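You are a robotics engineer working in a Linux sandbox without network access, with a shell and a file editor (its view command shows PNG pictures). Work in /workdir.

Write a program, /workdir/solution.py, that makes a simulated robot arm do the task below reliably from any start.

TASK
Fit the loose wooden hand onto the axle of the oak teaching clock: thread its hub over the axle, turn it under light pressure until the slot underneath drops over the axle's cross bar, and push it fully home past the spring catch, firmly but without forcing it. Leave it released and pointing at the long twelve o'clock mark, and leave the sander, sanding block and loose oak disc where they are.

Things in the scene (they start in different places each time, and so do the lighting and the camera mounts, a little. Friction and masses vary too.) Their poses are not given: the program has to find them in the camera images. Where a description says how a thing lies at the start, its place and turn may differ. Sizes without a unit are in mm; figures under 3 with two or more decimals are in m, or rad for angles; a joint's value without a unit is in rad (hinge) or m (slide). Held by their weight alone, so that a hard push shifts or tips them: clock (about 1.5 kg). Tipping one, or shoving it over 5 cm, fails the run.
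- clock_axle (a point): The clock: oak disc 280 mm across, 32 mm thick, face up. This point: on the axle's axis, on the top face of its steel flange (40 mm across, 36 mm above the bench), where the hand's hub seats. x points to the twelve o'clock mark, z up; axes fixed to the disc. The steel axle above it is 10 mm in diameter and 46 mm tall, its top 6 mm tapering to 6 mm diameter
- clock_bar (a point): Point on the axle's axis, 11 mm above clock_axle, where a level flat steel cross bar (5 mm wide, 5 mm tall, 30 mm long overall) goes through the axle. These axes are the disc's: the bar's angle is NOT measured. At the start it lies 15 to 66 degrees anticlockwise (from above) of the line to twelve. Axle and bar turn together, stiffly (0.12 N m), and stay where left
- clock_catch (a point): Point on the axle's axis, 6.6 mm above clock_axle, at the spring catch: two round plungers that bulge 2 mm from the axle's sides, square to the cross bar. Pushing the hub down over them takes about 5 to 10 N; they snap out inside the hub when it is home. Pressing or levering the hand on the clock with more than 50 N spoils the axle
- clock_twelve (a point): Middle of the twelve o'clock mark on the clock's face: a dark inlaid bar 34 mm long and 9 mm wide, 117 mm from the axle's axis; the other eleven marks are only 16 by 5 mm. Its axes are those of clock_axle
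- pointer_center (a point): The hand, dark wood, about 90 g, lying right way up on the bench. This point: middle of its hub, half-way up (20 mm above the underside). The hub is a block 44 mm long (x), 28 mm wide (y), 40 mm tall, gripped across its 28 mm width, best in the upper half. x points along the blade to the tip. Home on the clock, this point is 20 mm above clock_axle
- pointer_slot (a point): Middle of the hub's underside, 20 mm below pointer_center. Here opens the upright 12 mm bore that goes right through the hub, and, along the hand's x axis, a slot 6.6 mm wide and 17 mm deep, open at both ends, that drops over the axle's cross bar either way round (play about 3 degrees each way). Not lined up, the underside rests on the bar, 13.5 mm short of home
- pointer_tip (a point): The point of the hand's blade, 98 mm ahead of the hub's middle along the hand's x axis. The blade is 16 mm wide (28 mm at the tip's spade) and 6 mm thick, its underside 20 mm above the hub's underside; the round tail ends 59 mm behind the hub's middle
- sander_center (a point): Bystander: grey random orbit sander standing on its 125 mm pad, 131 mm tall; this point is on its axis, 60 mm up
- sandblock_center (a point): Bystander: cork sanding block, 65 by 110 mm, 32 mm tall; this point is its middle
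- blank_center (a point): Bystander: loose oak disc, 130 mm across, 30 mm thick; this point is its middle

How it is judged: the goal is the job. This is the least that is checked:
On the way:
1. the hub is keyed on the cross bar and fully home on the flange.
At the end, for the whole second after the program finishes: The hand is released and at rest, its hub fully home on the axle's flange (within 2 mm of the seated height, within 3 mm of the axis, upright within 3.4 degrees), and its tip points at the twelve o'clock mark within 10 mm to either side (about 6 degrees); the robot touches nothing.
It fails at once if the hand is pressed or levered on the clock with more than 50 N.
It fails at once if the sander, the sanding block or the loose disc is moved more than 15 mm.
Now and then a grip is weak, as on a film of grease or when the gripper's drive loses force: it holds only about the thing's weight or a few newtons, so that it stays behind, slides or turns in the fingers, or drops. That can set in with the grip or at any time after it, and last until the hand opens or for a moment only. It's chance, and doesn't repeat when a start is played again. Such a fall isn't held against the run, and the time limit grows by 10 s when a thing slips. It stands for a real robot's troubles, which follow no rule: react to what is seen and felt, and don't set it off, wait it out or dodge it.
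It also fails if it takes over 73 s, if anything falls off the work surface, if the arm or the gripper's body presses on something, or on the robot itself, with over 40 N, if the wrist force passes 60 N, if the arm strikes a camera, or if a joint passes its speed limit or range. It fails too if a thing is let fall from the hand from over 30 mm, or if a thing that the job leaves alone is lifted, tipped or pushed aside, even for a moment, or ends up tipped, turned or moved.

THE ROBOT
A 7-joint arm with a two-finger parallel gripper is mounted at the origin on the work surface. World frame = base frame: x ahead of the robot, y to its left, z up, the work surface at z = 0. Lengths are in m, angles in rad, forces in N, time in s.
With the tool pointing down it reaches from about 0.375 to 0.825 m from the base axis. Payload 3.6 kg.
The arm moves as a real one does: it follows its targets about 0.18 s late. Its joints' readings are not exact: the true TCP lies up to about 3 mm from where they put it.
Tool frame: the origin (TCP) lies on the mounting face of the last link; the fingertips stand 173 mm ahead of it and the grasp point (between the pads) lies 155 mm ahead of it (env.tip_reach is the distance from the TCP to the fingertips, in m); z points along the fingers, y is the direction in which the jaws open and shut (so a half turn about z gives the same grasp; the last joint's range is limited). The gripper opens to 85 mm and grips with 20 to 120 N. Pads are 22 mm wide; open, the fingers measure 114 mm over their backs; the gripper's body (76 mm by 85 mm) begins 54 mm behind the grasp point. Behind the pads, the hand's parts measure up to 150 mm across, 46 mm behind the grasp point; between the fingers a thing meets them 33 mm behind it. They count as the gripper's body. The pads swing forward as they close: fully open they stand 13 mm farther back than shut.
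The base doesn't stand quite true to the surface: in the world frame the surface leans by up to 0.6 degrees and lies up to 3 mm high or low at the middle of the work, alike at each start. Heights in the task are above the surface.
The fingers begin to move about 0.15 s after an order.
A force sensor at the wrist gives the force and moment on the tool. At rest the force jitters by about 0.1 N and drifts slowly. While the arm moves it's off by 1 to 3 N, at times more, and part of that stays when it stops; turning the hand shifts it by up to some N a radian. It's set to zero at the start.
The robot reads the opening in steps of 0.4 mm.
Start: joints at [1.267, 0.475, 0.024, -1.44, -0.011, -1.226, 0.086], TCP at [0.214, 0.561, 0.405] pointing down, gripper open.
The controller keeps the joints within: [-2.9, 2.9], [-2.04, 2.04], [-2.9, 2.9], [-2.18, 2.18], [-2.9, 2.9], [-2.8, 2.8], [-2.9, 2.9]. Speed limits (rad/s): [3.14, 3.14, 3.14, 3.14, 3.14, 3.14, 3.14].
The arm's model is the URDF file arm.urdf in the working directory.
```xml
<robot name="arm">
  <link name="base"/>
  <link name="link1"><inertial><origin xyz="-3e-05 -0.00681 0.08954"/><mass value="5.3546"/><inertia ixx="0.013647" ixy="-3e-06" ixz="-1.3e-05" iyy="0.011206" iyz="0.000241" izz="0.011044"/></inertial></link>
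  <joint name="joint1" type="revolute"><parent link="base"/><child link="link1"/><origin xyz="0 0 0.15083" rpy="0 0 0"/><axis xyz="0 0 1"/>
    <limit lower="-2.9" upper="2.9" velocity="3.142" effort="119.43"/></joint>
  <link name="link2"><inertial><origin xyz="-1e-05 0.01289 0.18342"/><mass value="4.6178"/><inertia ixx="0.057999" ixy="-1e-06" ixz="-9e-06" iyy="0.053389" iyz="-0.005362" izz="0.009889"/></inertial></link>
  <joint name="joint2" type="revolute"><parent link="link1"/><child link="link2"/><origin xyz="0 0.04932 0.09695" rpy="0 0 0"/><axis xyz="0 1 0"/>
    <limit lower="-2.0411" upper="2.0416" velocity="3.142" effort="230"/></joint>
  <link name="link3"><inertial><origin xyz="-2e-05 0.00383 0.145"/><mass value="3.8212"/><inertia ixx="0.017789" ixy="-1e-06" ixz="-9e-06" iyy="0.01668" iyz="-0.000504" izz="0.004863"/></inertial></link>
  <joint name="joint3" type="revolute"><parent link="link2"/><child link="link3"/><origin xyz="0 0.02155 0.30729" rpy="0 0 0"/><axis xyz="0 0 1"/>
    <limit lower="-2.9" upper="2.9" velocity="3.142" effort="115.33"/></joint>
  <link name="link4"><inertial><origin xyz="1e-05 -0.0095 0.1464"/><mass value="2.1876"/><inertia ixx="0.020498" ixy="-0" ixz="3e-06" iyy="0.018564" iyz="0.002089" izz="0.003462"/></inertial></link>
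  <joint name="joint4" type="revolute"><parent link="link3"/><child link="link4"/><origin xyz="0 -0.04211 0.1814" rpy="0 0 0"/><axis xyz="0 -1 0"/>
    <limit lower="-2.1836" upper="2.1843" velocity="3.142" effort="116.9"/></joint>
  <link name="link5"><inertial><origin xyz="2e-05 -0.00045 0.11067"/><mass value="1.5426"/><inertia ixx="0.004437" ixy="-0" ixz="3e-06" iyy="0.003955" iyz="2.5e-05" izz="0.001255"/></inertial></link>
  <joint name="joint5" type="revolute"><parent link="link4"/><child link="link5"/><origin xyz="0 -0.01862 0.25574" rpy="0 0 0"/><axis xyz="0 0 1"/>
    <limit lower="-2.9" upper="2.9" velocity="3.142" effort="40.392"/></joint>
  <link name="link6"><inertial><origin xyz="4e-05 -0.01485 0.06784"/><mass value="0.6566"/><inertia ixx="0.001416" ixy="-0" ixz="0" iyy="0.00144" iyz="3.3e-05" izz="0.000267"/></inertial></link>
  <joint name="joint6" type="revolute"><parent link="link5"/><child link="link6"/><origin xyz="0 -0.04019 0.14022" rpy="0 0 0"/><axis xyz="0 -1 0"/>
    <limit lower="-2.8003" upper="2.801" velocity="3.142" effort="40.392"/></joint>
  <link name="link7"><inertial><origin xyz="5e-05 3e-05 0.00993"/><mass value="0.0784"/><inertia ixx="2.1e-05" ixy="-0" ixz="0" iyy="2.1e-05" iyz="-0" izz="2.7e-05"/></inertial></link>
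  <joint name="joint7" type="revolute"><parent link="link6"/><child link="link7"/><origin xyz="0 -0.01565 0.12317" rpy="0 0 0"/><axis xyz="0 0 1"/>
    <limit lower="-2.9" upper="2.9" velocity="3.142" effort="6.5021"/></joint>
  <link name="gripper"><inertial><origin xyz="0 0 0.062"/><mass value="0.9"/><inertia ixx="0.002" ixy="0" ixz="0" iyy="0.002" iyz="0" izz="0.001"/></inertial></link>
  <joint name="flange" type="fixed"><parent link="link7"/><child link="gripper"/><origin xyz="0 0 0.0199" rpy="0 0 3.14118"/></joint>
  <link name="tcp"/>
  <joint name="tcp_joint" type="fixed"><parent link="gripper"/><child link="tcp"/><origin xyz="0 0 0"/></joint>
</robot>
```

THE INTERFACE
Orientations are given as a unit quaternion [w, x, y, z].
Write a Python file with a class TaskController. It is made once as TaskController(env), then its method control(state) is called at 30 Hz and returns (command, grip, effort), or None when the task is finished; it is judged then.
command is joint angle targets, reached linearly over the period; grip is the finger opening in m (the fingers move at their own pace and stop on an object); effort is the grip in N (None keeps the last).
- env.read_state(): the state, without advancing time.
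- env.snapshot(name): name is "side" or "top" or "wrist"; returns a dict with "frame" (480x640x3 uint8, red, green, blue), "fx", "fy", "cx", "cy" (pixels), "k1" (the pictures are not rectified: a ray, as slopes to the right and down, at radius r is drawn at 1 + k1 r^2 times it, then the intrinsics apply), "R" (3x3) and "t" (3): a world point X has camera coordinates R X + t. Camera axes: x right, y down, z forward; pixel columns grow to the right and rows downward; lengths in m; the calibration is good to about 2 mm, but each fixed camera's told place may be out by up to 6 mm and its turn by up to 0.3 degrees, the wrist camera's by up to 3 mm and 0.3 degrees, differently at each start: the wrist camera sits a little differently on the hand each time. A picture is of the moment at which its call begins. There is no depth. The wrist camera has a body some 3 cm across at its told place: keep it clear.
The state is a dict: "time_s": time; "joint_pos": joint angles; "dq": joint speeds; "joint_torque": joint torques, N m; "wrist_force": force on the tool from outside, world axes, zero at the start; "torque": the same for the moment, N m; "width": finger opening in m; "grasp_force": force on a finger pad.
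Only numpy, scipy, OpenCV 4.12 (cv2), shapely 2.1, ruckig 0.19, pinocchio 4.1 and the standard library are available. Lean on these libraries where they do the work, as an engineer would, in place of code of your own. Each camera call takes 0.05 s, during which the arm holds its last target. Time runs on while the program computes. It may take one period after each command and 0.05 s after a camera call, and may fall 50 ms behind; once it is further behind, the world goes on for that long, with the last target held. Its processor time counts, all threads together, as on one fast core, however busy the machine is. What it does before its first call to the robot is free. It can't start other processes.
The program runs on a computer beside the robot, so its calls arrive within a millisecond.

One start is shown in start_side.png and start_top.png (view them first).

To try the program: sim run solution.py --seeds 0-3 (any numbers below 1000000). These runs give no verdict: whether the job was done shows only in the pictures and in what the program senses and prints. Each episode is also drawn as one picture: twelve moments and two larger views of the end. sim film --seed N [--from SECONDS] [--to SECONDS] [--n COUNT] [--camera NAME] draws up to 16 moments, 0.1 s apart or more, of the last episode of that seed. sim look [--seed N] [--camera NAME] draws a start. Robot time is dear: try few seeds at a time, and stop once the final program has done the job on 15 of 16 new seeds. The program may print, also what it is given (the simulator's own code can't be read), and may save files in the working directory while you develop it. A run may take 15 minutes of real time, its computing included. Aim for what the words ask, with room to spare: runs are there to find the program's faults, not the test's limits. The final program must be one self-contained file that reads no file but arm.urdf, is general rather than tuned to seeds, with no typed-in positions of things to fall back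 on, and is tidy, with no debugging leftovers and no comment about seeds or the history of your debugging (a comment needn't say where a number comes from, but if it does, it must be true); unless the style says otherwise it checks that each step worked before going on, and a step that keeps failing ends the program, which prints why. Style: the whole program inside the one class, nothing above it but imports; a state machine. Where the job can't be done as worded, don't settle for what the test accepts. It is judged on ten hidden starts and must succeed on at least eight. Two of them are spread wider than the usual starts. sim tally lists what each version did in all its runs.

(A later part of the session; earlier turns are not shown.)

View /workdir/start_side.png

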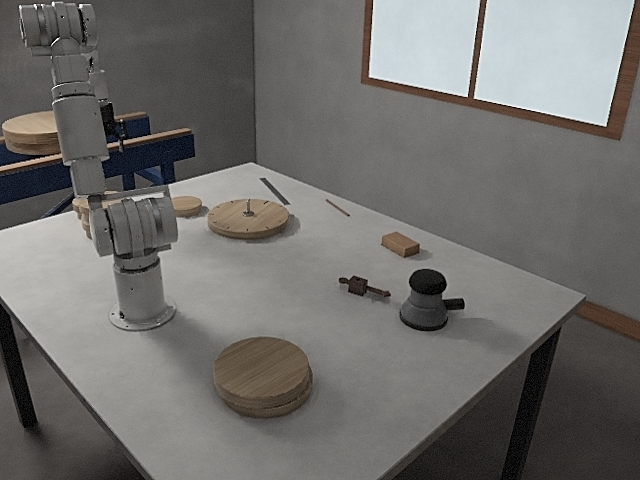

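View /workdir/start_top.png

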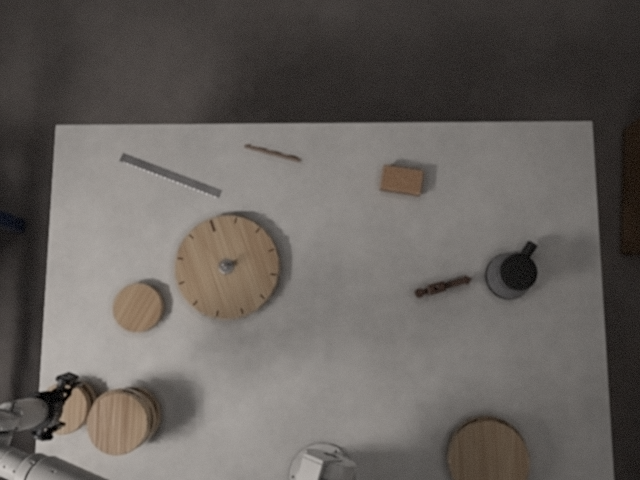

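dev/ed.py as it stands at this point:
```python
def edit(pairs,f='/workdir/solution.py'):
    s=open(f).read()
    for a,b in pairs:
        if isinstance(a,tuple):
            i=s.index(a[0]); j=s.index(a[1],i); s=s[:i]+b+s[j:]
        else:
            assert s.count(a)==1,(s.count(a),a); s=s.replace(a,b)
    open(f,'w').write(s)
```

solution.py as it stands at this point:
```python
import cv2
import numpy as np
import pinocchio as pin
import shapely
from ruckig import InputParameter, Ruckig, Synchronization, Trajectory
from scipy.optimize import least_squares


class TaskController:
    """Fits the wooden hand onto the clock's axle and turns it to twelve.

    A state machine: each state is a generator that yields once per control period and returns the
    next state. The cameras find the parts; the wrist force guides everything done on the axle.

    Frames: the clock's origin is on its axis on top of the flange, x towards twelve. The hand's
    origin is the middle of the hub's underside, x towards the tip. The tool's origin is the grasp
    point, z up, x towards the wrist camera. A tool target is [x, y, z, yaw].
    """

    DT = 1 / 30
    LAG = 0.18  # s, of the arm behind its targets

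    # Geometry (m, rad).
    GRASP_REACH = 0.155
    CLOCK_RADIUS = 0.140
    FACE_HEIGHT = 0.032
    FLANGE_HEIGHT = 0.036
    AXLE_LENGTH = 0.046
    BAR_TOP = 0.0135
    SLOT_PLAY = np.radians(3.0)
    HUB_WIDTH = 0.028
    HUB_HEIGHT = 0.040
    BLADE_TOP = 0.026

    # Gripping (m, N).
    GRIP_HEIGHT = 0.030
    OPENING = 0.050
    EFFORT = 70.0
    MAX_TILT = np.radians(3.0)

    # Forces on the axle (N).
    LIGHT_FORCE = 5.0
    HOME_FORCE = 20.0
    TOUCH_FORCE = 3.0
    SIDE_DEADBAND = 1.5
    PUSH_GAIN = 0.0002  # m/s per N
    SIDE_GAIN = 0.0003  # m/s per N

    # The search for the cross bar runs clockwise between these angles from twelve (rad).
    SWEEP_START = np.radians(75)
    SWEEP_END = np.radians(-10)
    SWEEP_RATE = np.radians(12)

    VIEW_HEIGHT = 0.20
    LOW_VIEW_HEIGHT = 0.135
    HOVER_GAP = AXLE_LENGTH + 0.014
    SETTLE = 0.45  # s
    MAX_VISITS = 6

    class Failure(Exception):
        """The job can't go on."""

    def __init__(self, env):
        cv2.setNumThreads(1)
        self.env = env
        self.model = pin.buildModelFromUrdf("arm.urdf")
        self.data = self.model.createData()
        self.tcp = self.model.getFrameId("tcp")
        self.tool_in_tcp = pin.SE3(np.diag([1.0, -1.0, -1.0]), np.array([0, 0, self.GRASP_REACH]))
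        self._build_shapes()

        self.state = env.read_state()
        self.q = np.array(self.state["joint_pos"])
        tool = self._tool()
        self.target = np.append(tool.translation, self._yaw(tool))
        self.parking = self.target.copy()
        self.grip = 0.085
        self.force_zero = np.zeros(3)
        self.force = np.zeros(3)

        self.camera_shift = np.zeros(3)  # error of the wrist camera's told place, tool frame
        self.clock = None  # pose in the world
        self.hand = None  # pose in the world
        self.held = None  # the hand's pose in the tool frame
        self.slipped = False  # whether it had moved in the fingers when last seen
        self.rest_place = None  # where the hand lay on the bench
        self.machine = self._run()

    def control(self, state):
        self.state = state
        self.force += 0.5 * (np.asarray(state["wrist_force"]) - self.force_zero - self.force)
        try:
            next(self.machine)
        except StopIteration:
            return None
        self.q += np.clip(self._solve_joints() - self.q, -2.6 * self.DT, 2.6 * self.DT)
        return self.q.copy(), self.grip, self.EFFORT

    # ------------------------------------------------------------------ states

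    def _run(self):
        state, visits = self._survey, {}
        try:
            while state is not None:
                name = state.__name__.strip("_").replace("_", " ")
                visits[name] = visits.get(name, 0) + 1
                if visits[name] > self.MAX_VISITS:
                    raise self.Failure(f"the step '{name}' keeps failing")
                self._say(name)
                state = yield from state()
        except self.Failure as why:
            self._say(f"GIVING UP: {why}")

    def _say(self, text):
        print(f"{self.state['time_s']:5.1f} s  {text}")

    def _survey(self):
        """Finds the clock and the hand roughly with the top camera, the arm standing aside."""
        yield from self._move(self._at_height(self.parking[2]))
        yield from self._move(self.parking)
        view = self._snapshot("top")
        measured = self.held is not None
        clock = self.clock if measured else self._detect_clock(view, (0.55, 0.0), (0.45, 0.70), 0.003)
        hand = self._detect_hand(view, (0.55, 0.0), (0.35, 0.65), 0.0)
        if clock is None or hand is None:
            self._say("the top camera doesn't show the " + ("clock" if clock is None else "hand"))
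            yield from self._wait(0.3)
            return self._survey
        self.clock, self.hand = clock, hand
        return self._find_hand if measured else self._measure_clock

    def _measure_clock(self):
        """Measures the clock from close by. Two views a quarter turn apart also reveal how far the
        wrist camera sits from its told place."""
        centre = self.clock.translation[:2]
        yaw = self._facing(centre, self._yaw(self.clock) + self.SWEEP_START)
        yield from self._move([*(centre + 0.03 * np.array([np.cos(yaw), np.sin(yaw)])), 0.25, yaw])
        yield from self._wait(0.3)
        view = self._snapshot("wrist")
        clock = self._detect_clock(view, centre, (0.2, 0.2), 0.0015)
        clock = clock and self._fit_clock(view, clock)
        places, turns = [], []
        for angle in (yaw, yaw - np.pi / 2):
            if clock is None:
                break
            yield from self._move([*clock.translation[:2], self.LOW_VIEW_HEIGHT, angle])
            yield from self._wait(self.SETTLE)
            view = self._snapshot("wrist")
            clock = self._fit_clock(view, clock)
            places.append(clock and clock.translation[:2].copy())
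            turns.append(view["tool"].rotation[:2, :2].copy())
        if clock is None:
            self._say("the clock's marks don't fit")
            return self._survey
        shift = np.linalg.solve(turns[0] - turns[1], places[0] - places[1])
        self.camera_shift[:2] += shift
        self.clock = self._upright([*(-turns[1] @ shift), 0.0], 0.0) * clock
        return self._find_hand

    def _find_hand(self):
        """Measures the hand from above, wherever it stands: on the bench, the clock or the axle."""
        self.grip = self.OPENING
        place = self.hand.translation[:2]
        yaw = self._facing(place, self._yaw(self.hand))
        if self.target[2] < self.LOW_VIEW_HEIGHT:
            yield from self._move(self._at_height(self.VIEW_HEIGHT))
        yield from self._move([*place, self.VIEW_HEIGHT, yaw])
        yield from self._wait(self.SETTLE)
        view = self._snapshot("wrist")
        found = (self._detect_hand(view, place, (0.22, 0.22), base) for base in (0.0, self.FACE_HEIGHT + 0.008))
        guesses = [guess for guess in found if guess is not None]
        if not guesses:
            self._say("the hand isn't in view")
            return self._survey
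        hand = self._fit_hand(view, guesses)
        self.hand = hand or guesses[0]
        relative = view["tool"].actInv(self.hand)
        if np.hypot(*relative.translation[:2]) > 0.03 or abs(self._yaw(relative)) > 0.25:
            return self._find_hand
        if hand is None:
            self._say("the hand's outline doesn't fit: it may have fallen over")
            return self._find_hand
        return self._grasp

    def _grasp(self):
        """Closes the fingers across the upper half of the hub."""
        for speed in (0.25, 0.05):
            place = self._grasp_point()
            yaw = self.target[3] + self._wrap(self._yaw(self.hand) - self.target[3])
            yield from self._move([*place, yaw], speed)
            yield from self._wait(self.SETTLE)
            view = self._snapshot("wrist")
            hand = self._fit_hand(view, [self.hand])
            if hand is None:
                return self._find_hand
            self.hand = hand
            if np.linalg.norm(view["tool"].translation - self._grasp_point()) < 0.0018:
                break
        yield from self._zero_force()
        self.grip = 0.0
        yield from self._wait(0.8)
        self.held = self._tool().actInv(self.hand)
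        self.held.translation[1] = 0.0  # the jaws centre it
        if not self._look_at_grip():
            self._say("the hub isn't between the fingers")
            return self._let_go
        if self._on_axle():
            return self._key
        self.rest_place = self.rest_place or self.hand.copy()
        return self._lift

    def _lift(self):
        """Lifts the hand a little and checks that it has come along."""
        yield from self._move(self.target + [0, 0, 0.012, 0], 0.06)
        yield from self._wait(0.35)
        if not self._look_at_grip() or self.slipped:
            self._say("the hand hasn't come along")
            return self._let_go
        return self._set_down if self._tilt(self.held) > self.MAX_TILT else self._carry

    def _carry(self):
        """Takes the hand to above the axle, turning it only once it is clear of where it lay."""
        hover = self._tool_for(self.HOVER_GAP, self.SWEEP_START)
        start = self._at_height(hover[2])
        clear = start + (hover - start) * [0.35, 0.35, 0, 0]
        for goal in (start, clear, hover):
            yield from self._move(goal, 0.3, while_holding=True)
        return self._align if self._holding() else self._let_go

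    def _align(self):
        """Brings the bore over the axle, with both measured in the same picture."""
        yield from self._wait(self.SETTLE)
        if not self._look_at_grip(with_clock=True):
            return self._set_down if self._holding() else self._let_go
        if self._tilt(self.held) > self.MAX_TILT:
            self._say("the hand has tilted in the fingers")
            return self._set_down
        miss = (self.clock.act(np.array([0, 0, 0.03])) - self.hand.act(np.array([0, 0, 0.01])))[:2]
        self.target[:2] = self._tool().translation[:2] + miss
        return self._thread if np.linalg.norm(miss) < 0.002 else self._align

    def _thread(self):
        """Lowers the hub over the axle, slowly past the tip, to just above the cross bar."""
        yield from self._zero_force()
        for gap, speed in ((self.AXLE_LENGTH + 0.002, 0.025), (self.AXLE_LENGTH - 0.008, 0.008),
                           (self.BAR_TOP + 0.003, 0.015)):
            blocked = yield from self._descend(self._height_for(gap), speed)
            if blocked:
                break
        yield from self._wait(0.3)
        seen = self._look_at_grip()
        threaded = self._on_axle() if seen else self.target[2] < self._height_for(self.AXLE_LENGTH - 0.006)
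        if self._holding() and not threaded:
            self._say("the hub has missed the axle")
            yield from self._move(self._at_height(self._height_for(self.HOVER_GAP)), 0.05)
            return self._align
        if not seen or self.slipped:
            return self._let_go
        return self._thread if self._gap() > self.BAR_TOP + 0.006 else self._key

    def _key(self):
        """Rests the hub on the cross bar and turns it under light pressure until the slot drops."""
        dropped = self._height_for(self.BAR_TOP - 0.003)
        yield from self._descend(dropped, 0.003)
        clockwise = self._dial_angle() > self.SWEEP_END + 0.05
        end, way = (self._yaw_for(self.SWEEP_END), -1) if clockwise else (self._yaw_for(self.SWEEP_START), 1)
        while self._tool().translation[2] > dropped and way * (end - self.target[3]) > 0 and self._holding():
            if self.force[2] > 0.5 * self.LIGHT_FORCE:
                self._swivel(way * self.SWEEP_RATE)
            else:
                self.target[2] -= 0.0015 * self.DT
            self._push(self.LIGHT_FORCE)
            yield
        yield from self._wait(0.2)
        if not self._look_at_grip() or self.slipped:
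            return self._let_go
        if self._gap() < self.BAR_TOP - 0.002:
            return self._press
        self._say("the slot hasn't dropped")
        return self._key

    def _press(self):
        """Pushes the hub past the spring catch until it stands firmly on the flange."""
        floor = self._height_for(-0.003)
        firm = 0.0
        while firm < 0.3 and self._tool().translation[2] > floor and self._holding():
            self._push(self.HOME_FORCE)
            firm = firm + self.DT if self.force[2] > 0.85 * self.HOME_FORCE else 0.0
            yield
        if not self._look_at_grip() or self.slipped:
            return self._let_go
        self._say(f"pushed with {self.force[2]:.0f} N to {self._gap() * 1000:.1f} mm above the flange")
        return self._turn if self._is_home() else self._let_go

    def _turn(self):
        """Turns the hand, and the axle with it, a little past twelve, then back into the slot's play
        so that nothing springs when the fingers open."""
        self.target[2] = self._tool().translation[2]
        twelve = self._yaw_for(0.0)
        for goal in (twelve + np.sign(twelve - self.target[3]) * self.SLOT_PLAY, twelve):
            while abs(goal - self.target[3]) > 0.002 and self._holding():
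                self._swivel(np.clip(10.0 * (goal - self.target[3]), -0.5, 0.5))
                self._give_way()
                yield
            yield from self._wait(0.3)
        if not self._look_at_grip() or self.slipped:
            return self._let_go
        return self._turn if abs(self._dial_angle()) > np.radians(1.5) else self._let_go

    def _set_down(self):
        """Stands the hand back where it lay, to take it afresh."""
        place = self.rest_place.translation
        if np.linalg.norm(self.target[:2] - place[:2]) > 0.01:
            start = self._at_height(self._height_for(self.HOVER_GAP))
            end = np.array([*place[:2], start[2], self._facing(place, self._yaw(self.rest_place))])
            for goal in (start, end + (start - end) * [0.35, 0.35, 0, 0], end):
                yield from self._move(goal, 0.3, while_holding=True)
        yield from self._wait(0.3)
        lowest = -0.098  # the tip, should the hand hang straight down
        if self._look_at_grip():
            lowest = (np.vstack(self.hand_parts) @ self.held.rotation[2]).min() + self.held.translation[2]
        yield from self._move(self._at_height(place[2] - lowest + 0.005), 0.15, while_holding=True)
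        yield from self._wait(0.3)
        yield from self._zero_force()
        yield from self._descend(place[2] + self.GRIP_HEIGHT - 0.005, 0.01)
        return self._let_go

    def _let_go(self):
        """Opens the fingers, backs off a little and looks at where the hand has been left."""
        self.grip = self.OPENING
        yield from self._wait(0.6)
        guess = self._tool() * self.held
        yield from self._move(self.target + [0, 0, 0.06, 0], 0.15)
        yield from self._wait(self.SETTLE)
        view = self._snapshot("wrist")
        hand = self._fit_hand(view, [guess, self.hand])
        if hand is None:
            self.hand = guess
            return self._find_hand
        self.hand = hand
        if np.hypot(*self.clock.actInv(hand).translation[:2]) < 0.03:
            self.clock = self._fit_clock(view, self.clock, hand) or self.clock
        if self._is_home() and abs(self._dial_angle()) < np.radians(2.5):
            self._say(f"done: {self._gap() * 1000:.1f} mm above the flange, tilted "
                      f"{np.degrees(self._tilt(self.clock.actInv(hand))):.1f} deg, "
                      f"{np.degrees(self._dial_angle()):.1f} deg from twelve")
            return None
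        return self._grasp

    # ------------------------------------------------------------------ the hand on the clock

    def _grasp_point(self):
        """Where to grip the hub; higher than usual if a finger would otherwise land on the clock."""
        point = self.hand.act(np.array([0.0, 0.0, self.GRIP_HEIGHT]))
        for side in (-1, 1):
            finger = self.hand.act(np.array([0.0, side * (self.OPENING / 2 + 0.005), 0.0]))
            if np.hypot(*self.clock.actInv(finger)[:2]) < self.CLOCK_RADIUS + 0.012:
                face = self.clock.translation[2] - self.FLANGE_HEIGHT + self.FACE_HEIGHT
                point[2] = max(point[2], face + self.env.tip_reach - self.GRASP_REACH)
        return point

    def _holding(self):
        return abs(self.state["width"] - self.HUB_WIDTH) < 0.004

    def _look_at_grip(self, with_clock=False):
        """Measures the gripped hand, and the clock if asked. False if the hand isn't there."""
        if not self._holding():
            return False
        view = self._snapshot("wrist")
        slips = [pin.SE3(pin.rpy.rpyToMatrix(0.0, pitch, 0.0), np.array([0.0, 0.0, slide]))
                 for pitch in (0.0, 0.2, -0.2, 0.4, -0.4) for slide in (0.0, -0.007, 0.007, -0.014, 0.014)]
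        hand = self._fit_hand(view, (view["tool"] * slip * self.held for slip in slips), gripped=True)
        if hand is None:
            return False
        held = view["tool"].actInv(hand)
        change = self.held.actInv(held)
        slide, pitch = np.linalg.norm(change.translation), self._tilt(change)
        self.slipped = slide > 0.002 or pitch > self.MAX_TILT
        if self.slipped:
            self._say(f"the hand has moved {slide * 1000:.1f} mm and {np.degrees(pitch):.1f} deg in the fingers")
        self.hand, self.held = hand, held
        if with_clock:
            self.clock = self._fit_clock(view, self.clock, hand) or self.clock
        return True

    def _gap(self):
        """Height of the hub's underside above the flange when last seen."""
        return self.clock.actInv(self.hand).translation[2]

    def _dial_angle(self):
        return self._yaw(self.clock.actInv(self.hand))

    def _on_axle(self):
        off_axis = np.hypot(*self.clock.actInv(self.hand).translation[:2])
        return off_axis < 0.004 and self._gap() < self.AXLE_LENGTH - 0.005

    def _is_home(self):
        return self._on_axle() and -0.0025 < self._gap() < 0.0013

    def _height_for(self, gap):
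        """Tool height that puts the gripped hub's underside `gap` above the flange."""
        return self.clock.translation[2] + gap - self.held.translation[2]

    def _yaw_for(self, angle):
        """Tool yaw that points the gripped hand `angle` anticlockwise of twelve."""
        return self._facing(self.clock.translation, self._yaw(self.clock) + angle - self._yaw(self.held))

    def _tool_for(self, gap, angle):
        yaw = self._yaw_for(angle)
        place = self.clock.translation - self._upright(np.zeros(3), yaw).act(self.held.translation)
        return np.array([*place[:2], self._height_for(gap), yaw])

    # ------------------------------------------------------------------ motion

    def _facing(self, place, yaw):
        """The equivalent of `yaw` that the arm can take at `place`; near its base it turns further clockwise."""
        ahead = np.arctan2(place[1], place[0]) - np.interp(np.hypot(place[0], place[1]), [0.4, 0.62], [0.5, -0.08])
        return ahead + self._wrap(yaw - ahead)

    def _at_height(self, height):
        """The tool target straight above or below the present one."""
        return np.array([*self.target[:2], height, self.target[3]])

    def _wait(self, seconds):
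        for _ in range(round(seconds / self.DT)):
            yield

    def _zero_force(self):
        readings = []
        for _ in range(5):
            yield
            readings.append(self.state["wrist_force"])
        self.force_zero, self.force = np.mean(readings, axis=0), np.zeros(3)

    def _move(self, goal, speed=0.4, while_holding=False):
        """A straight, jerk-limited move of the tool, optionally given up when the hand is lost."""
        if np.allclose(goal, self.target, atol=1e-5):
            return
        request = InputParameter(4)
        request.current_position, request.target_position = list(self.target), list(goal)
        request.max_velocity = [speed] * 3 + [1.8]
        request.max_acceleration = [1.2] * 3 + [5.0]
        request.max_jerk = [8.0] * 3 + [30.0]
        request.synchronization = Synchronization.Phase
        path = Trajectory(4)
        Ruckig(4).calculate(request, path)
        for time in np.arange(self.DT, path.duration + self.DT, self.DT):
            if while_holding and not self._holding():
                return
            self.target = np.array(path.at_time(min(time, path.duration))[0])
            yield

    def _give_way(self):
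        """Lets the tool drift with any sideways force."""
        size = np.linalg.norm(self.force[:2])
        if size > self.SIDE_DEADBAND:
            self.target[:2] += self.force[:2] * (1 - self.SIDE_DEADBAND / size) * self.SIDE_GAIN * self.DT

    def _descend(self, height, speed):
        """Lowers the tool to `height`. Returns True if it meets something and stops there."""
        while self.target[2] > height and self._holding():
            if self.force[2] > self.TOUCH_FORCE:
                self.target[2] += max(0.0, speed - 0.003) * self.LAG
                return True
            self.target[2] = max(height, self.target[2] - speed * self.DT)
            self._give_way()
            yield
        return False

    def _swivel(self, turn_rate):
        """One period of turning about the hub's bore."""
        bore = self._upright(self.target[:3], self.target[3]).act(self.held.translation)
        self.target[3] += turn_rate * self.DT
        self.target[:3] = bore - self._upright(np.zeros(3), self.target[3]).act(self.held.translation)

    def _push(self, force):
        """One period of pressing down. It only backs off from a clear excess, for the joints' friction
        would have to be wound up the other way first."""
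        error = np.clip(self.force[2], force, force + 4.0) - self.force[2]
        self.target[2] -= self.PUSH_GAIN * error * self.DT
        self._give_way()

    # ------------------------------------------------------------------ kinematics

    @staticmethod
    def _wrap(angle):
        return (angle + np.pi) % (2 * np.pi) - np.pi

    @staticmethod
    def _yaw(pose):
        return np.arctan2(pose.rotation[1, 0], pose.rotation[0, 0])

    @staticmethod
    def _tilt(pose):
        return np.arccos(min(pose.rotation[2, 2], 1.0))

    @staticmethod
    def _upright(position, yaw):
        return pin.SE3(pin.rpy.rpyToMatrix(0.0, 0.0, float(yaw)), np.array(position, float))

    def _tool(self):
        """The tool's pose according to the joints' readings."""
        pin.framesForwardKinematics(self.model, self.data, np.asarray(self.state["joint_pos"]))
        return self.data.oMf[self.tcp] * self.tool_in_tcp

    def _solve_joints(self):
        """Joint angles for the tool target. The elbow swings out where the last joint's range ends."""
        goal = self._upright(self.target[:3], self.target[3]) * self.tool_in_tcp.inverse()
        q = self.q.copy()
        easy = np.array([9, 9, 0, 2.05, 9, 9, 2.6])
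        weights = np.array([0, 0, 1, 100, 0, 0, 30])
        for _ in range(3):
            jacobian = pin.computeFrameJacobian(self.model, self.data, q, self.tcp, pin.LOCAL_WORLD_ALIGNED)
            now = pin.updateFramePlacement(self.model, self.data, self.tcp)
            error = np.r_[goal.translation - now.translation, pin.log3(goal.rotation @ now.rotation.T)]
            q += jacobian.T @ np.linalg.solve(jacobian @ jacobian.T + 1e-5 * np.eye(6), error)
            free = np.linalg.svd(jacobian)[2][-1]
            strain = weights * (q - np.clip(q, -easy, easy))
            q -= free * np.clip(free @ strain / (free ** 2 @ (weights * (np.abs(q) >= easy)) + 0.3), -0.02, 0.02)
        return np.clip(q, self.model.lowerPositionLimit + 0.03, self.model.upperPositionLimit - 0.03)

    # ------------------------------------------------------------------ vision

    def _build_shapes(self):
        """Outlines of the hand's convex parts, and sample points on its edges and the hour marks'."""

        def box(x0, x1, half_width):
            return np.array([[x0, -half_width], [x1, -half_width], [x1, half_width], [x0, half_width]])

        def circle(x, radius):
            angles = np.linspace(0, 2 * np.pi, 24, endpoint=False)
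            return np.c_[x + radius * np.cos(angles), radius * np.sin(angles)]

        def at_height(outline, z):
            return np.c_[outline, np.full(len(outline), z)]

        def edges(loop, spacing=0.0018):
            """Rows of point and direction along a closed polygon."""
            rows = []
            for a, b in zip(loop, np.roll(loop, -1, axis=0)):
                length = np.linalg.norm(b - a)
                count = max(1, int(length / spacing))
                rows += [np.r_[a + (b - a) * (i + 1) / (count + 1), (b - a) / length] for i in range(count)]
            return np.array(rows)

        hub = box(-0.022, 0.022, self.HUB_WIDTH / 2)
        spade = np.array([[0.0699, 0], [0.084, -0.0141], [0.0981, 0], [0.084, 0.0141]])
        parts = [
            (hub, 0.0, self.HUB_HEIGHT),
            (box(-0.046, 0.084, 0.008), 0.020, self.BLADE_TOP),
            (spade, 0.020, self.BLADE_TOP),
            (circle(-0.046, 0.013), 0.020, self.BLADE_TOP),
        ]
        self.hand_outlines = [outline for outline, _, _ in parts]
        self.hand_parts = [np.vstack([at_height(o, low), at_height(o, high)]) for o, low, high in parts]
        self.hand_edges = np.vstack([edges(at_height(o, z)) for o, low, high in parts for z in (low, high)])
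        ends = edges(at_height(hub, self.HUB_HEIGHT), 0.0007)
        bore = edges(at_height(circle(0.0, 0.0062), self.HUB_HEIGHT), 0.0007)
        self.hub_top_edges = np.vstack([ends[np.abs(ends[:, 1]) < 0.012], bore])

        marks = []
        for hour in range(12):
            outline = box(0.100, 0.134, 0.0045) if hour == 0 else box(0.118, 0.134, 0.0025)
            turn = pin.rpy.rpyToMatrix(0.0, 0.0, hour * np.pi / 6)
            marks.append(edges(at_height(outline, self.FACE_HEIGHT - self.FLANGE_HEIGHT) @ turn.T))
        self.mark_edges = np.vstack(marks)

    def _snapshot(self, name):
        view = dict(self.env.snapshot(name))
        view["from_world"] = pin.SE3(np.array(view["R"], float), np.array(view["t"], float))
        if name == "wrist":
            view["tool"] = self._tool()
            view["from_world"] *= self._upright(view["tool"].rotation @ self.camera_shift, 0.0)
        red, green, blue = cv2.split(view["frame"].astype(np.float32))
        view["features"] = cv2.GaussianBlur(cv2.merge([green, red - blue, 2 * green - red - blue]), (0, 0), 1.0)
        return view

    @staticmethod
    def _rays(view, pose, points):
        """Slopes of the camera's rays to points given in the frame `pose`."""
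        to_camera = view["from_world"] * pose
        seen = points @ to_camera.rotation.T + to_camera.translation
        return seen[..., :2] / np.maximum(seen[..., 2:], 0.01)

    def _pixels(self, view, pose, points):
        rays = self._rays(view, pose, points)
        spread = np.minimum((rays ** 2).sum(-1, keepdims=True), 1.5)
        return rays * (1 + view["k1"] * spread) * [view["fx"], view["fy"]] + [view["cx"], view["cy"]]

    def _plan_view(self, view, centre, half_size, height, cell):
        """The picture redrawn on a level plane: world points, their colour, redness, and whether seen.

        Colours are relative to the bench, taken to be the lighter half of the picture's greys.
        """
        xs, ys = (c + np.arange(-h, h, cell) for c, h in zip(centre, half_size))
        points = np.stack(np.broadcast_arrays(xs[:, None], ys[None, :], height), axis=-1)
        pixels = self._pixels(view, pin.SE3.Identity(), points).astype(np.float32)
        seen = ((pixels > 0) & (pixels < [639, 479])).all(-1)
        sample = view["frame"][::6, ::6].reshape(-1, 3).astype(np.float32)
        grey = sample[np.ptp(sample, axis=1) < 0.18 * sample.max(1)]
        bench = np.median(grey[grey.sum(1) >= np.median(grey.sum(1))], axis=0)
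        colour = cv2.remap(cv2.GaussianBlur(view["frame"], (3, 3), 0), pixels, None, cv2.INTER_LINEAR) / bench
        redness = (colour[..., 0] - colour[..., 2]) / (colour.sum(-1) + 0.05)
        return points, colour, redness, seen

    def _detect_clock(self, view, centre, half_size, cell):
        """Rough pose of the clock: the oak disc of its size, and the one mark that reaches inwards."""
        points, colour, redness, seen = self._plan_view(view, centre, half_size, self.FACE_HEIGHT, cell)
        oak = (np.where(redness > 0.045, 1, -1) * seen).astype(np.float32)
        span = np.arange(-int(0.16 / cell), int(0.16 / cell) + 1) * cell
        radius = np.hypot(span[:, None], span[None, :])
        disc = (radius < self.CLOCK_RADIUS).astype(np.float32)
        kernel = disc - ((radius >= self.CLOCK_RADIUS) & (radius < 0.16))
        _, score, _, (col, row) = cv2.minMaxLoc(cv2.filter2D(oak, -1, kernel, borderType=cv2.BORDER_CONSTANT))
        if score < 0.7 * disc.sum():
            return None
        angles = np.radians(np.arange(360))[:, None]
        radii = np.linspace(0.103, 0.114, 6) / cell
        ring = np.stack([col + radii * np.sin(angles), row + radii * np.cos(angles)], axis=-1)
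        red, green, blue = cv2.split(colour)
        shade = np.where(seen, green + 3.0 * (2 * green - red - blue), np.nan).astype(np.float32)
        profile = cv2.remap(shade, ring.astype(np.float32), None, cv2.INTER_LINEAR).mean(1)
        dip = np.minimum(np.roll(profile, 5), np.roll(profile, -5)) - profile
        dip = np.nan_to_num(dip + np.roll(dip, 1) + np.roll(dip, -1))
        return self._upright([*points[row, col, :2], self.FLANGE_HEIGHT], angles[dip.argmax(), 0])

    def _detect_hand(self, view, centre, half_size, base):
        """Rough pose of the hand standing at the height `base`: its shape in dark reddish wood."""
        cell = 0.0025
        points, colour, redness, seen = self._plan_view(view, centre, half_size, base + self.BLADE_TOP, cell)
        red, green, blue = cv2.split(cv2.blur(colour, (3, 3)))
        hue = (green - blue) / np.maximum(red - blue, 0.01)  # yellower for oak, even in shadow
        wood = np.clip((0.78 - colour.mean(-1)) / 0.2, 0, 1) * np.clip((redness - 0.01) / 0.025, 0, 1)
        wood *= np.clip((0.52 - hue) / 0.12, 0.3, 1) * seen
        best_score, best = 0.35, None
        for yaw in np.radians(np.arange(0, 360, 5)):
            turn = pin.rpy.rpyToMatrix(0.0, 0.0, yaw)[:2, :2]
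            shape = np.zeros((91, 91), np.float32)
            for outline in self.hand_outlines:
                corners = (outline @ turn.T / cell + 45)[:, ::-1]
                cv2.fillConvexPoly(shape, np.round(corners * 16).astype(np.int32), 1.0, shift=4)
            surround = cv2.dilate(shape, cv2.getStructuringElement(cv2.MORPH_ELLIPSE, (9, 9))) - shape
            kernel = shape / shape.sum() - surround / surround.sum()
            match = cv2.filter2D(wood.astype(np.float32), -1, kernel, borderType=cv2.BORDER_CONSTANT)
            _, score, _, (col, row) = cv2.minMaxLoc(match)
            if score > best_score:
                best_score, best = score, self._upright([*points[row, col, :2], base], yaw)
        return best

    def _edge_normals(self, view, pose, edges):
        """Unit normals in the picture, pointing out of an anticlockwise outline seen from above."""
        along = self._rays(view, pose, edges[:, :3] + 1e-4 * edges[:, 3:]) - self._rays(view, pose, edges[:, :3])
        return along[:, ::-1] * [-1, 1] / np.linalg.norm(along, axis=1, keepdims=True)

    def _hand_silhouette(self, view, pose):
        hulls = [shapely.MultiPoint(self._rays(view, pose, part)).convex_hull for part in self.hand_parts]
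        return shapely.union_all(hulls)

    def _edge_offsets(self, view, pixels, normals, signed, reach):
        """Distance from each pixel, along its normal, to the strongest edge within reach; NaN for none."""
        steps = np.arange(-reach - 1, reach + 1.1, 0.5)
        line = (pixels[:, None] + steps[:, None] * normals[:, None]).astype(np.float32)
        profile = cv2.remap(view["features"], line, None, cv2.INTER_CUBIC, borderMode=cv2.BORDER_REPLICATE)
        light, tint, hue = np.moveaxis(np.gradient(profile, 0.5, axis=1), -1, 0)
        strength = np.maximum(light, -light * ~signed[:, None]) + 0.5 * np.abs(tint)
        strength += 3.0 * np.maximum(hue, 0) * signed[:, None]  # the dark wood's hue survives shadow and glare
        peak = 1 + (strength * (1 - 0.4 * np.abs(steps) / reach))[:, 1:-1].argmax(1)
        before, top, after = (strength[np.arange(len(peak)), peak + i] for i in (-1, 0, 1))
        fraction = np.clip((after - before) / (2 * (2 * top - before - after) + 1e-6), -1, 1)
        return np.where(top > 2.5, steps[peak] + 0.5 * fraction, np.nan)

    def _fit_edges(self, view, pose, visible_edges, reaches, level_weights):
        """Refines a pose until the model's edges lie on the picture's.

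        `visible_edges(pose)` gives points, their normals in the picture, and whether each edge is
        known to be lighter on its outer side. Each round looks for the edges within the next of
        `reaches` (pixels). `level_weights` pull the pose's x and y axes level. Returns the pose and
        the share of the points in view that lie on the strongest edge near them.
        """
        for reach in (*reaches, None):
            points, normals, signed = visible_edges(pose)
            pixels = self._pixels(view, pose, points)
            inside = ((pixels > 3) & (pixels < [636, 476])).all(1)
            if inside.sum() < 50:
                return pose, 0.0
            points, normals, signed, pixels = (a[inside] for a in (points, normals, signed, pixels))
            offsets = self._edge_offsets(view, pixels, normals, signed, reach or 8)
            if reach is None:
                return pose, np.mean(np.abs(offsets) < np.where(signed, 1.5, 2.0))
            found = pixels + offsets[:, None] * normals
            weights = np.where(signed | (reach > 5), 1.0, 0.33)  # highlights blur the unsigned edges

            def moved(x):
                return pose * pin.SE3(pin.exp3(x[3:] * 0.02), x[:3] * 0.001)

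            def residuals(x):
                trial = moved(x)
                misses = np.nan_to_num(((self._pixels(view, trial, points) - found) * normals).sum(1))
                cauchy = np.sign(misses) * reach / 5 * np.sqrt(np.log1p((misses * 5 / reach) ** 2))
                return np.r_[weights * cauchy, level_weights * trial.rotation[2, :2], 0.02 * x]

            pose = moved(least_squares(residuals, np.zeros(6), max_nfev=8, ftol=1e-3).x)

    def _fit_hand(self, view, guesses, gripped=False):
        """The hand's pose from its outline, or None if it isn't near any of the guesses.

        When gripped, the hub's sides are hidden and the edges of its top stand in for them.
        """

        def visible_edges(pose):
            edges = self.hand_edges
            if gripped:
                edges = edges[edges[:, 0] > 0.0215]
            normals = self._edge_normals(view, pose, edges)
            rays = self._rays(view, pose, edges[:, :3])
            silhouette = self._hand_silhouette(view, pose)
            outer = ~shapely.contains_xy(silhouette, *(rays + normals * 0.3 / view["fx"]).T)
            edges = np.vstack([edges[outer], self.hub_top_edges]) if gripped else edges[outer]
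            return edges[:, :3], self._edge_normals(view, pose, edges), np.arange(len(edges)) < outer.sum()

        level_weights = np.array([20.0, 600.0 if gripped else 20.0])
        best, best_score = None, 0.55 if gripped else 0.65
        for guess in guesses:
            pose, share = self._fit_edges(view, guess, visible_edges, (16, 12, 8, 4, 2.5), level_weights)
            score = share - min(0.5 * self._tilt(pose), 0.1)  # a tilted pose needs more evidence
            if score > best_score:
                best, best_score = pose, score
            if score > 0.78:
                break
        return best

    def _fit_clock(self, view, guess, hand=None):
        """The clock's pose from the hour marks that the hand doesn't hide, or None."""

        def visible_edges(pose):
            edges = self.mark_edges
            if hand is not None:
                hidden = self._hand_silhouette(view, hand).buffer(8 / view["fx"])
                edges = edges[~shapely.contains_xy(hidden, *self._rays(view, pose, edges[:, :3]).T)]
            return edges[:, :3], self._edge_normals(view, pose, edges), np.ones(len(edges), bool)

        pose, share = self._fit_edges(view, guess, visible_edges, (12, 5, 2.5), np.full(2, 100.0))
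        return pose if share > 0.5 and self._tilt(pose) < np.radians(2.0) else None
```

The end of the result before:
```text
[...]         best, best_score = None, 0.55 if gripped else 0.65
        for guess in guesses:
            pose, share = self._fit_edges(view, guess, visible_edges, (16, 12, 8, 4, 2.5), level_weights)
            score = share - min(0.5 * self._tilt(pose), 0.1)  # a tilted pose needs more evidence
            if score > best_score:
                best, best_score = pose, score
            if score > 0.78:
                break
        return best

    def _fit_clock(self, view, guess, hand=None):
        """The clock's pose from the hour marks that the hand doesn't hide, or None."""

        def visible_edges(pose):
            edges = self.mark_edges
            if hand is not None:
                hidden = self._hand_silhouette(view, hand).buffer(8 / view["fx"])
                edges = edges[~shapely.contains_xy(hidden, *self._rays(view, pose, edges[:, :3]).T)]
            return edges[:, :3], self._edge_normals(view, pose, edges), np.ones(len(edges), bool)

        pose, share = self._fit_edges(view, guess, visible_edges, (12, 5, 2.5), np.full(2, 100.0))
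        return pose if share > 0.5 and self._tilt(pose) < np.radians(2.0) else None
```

```bash
cd /workdir; python3 - <<'E'
import sys; sys.path.insert(0,'dev')
from ed import edit
edit([
('''    class Failure(Exception):
        """The job can't go on."""

''',''),
(("        state, visits = self._survey, {}","    def _say"),'''        """Runs the states until the job is done or one of them has been needed too often."""
        state, visits = self._survey, Counter()
        while state is not None:
            name = state.__name__.strip("_").replace("_", " ")
            visits[name] += 1
            if visits[name] > self.MAX_VISITS:
                self._say(f"GIVING UP: the step '{name}' keeps failing")
                return
            self._say(name)
            state = yield from state()

'''),
("import cv2\n","from collections import Counter\n\nimport cv2\n"),
("the wrist force guides everything done on the axle.\n","the wrist force guides everything done on the axle.\n    The hand is looked at after every step, and is let go and taken afresh if it has slipped.\n"),
("    VIEW_HEIGHT = 0.20\n    LOW_VIEW_HEIGHT = 0.135\n    HOVER_GAP = AXLE_LENGTH + 0.014\n    SETTLE = 0.45  # s\n",
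'''    # Looking (m): the part of the bench that is searched, and the tool's heights for pictures.
    SEARCH_CENTRE = (0.55, 0.0)
    SEARCH_HALF_SIZE = (0.38, 0.68)
    HIGH_VIEW_HEIGHT = 0.25
    VIEW_HEIGHT = 0.20
    LOW_VIEW_HEIGHT = 0.135

    HOVER_GAP = AXLE_LENGTH + 0.014  # m, of the carried hub above the flange
    SETTLE = 0.45  # s
    JOINT_SPEED = 2.6  # rad/s
'''),
("-2.6 * self.DT, 2.6 * self.DT)","-self.JOINT_SPEED * self.DT, self.JOINT_SPEED * self.DT)"),
("self._detect_clock(view, (0.55, 0.0), (0.45, 0.70), 0.003)","self._detect_clock(view, self.SEARCH_CENTRE, self.SEARCH_HALF_SIZE, 0.003)"),
("self._detect_hand(view, (0.55, 0.0), (0.35, 0.65), 0.0)","self._detect_hand(view, self.SEARCH_CENTRE, self.SEARCH_HALF_SIZE, 0.0)"),
("])), 0.25, yaw])","])), self.HIGH_VIEW_HEIGHT, yaw])"),
('''        clock = self._detect_clock(view, centre, (0.2, 0.2), 0.0015)
        clock = clock and self._fit_clock(view, clock)
''','''        clock = self._fit_clock(view, self._detect_clock(view, centre, (0.2, 0.2), 0.0015) or self.clock)
'''),
('''        easy = np.array([9, 9, 0, 2.05, 9, 9, 2.6])
        weights = np.array([0, 0, 1, 100, 0, 0, 30])
''','''        easy = np.array([np.inf, np.inf, 0.0, 2.05, np.inf, np.inf, 2.6])  # angles beyond these are avoided
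        weights = np.array([0, 0, 1, 100, 0, 0, 30])
'''),
("            free = np.linalg.svd(jacobian)[2][-1]\n","            free = np.linalg.svd(jacobian)[2][-1]  # the motion that leaves the tool still\n"),
("        return self._thread if np.linalg.norm(miss) < 0.002 else self._align","        return self._thread if np.linalg.norm(miss) < 0.002 else self._align  # the taper takes up 3 mm"),
])
E
sed -n 335,485p solution.py; awk 'length>120' solution.py
cat > dev/inj2.txt <<'E'

_B2 = TaskController
class TaskController(_B2):
    done=False
    def _align(s):
        if s.done: return (yield from super()._align())
        s.done=True; yield from s._wait(.4)
        c=s.clock.translation
        s.rest_place=s._upright([c[0],c[1]-.166,c[2]-.036],0.0)
        return s._set_down
E
cat solution.py dev/wrap.txt dev/inj2.txt > dev/run.py; sim run dev/run.py --seeds 231
```

```text
        yield from self._wait(0.6)
        guess = self._tool() * self.held
        yield from self._move(self.target + [0, 0, 0.06, 0], 0.15)
        yield from self._wait(self.SETTLE)
        view = self._snapshot("wrist")
        hand = self._fit_hand(view, [guess, self.hand])
        if hand is None:
            self.hand = guess
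            return self._find_hand
        self.hand = hand
        if np.hypot(*self.clock.actInv(hand).translation[:2]) < 0.03:
            self.clock = self._fit_clock(view, self.clock, hand) or self.clock
        if self._is_home() and abs(self._dial_angle()) < np.radians(2.5):
            self._say(f"done: {self._gap() * 1000:.1f} mm above the flange, tilted "
                      f"{np.degrees(self._tilt(self.clock.actInv(hand))):.1f} deg, "
                      f"{np.degrees(self._dial_angle()):.1f} deg from twelve")
            return None
        return self._grasp

    # ------------------------------------------------------------------ the hand on the clock

    def _grasp_point(self):
        """Where to grip the hub; higher than usual if a finger would otherwise land on the clock."""
        point = self.hand.act(np.array([0.0, 0.0, self.GRIP_HEIGHT]))
        for side in (-1, 1):
            finger = self.hand.act(np.array([0.0, side * (self.OPENING / 2 + 0.005), 0.0]))
            if np.hypot(*self.clock.actInv(finger)[:2]) < self.CLOCK_RADIUS + 0.012:
                face = self.clock.translation[2] - self.FLANGE_HEIGHT + self.FACE_HEIGHT
                point[2] = max(point[2], face + self.env.tip_reach - self.GRASP_REACH)
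        return point

    def _holding(self):
        return abs(self.state["width"] - self.HUB_WIDTH) < 0.004

    def _look_at_grip(self, with_clock=False):
        """Measures the gripped hand, and the clock if asked. False if the hand isn't there."""
        if not self._holding():
            return False
        view = self._snapshot("wrist")
        slips = [pin.SE3(pin.rpy.rpyToMatrix(0.0, pitch, 0.0), np.array([0.0, 0.0, slide]))
                 for pitch in (0.0, 0.2, -0.2, 0.4, -0.4) for slide in (0.0, -0.007, 0.007, -0.014, 0.014)]
        hand = self._fit_hand(view, (view["tool"] * slip * self.held for slip in slips), gripped=True)
        if hand is None:
            return False
        held = view["tool"].actInv(hand)
        change = self.held.actInv(held)
        slide, pitch = np.linalg.norm(change.translation), self._tilt(change)
        self.slipped = slide > 0.002 or pitch > self.MAX_TILT
        if self.slipped:
            self._say(f"the hand has moved {slide * 1000:.1f} mm and {np.degrees(pitch):.1f} deg in the fingers")
        self.hand, self.held = hand, held
        if with_clock:
            self.clock = self._fit_clock(view, self.clock, hand) or self.clock
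        return True

    def _gap(self):
        """Height of the hub's underside above the flange when last seen."""
        return self.clock.actInv(self.hand).translation[2]

    def _dial_angle(self):
        return self._yaw(self.clock.actInv(self.hand))

    def _on_axle(self):
        off_axis = np.hypot(*self.clock.actInv(self.hand).translation[:2])
        return off_axis < 0.004 and self._gap() < self.AXLE_LENGTH - 0.005

    def _is_home(self):
        return self._on_axle() and -0.0025 < self._gap() < 0.0013

    def _height_for(self, gap):
        """Tool height that puts the gripped hub's underside `gap` above the flange."""
        return self.clock.translation[2] + gap - self.held.translation[2]

    def _yaw_for(self, angle):
        """Tool yaw that points the gripped hand `angle` anticlockwise of twelve."""
        return self._facing(self.clock.translation, self._yaw(self.clock) + angle - self._yaw(self.held))

    def _tool_for(self, gap, angle):
        yaw = self._yaw_for(angle)
        place = self.clock.translation - self._upright(np.zeros(3), yaw).act(self.held.translation)
        return np.array([*place[:2], self._height_for(gap), yaw])

    # ------------------------------------------------------------------ motion

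    def _facing(self, place, yaw):
        """The equivalent of `yaw` that the arm can take at `place`; near its base it turns further clockwise."""
        ahead = np.arctan2(place[1], place[0]) - np.interp(np.hypot(place[0], place[1]), [0.4, 0.62], [0.5, -0.08])
        return ahead + self._wrap(yaw - ahead)

    def _at_height(self, height):
        """The tool target straight above or below the present one."""
        return np.array([*self.target[:2], height, self.target[3]])

    def _wait(self, seconds):
        for _ in range(round(seconds / self.DT)):
            yield

    def _zero_force(self):
        readings = []
        for _ in range(5):
            yield
            readings.append(self.state["wrist_force"])
        self.force_zero, self.force = np.mean(readings, axis=0), np.zeros(3)

    def _move(self, goal, speed=0.4, while_holding=False):
        """A straight, jerk-limited move of the tool, optionally given up when the hand is lost."""
        if np.allclose(goal, self.target, atol=1e-5):
            return
        request = InputParameter(4)
        request.current_position, request.target_position = list(self.target), list(goal)
        request.max_velocity = [speed] * 3 + [1.8]
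        request.max_acceleration = [1.2] * 3 + [5.0]
        request.max_jerk = [8.0] * 3 + [30.0]
        request.synchronization = Synchronization.Phase
        path = Trajectory(4)
        Ruckig(4).calculate(request, path)
        for time in np.arange(self.DT, path.duration + self.DT, self.DT):
            if while_holding and not self._holding():
                return
            self.target = np.array(path.at_time(min(time, path.duration))[0])
            yield

    def _give_way(self):
        """Lets the tool drift with any sideways force."""
        size = np.linalg.norm(self.force[:2])
        if size > self.SIDE_DEADBAND:
            self.target[:2] += self.force[:2] * (1 - self.SIDE_DEADBAND / size) * self.SIDE_GAIN * self.DT

    def _descend(self, height, speed):
        """Lowers the tool to `height`. Returns True if it meets something and stops there."""
        while self.target[2] > height and self._holding():
            if self.force[2] > self.TOUCH_FORCE:
                self.target[2] += max(0.0, speed - 0.003) * self.LAG
                return True
            self.target[2] = max(height, self.target[2] - speed * self.DT)
            self._give_way()
            yield
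        return False

    def _swivel(self, turn_rate):
        """One period of turning about the hub's bore."""
        bore = self._upright(self.target[:3], self.target[3]).act(self.held.translation)
        self.target[3] += turn_rate * self.DT
        self.target[:3] = bore - self._upright(np.zeros(3), self.target[3]).act(self.held.translation)

    def _push(self, force):
        """One period of pressing down. It only backs off from a clear excess, for the joints' friction
        would have to be wound up the other way first."""
        error = np.clip(self.force[2], force, force + 4.0) - self.force[2]
        self.target[2] -= self.PUSH_GAIN * error * self.DT
        self._give_way()
seed 231: ran (42.24 s, 0.76 s of it while the program computed)
  peaks (forces smoothed over 0.04 s; joint_speed as a share of its limit): {'wrist_N': 10.86, 'joint_speed': 0.58}
  printed:
      0.0 s  survey
      0.0 s  measure clock
      5.6 s  find hand
      8.1 s  grasp
     11.0 s  lift
     11.7 s  carry
     16.2 s  align
     16.6 s  set down
     20.7 s  let go
     22.5 s  grasp
     24.6 s  lift
     25.4 s  carry
     28.0 s  align
     28.5 s  thread
     30.1 s  the hub has missed the axle
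     30.6 s  align
     31.1 s  thread
     32.7 s  the hub has missed the axle
     33.2 s  align
     33.7 s  thread
     35.3 s  the hub has missed the axle
     35.8 s  align
     36.3 s  thread
     37.9 s  the hub has missed the axle
     38.4 s  align
     38.9 s  thread
     40.4 s  the hub has missed the axle
     40.9 s  GIVING UP: the step 'align' keeps failing
    log 34871 shift [2.0094069  0.45421581 0.        ]
seed 231 drawn, picture: /workdir/pics/film_25_231.png
1 run
```

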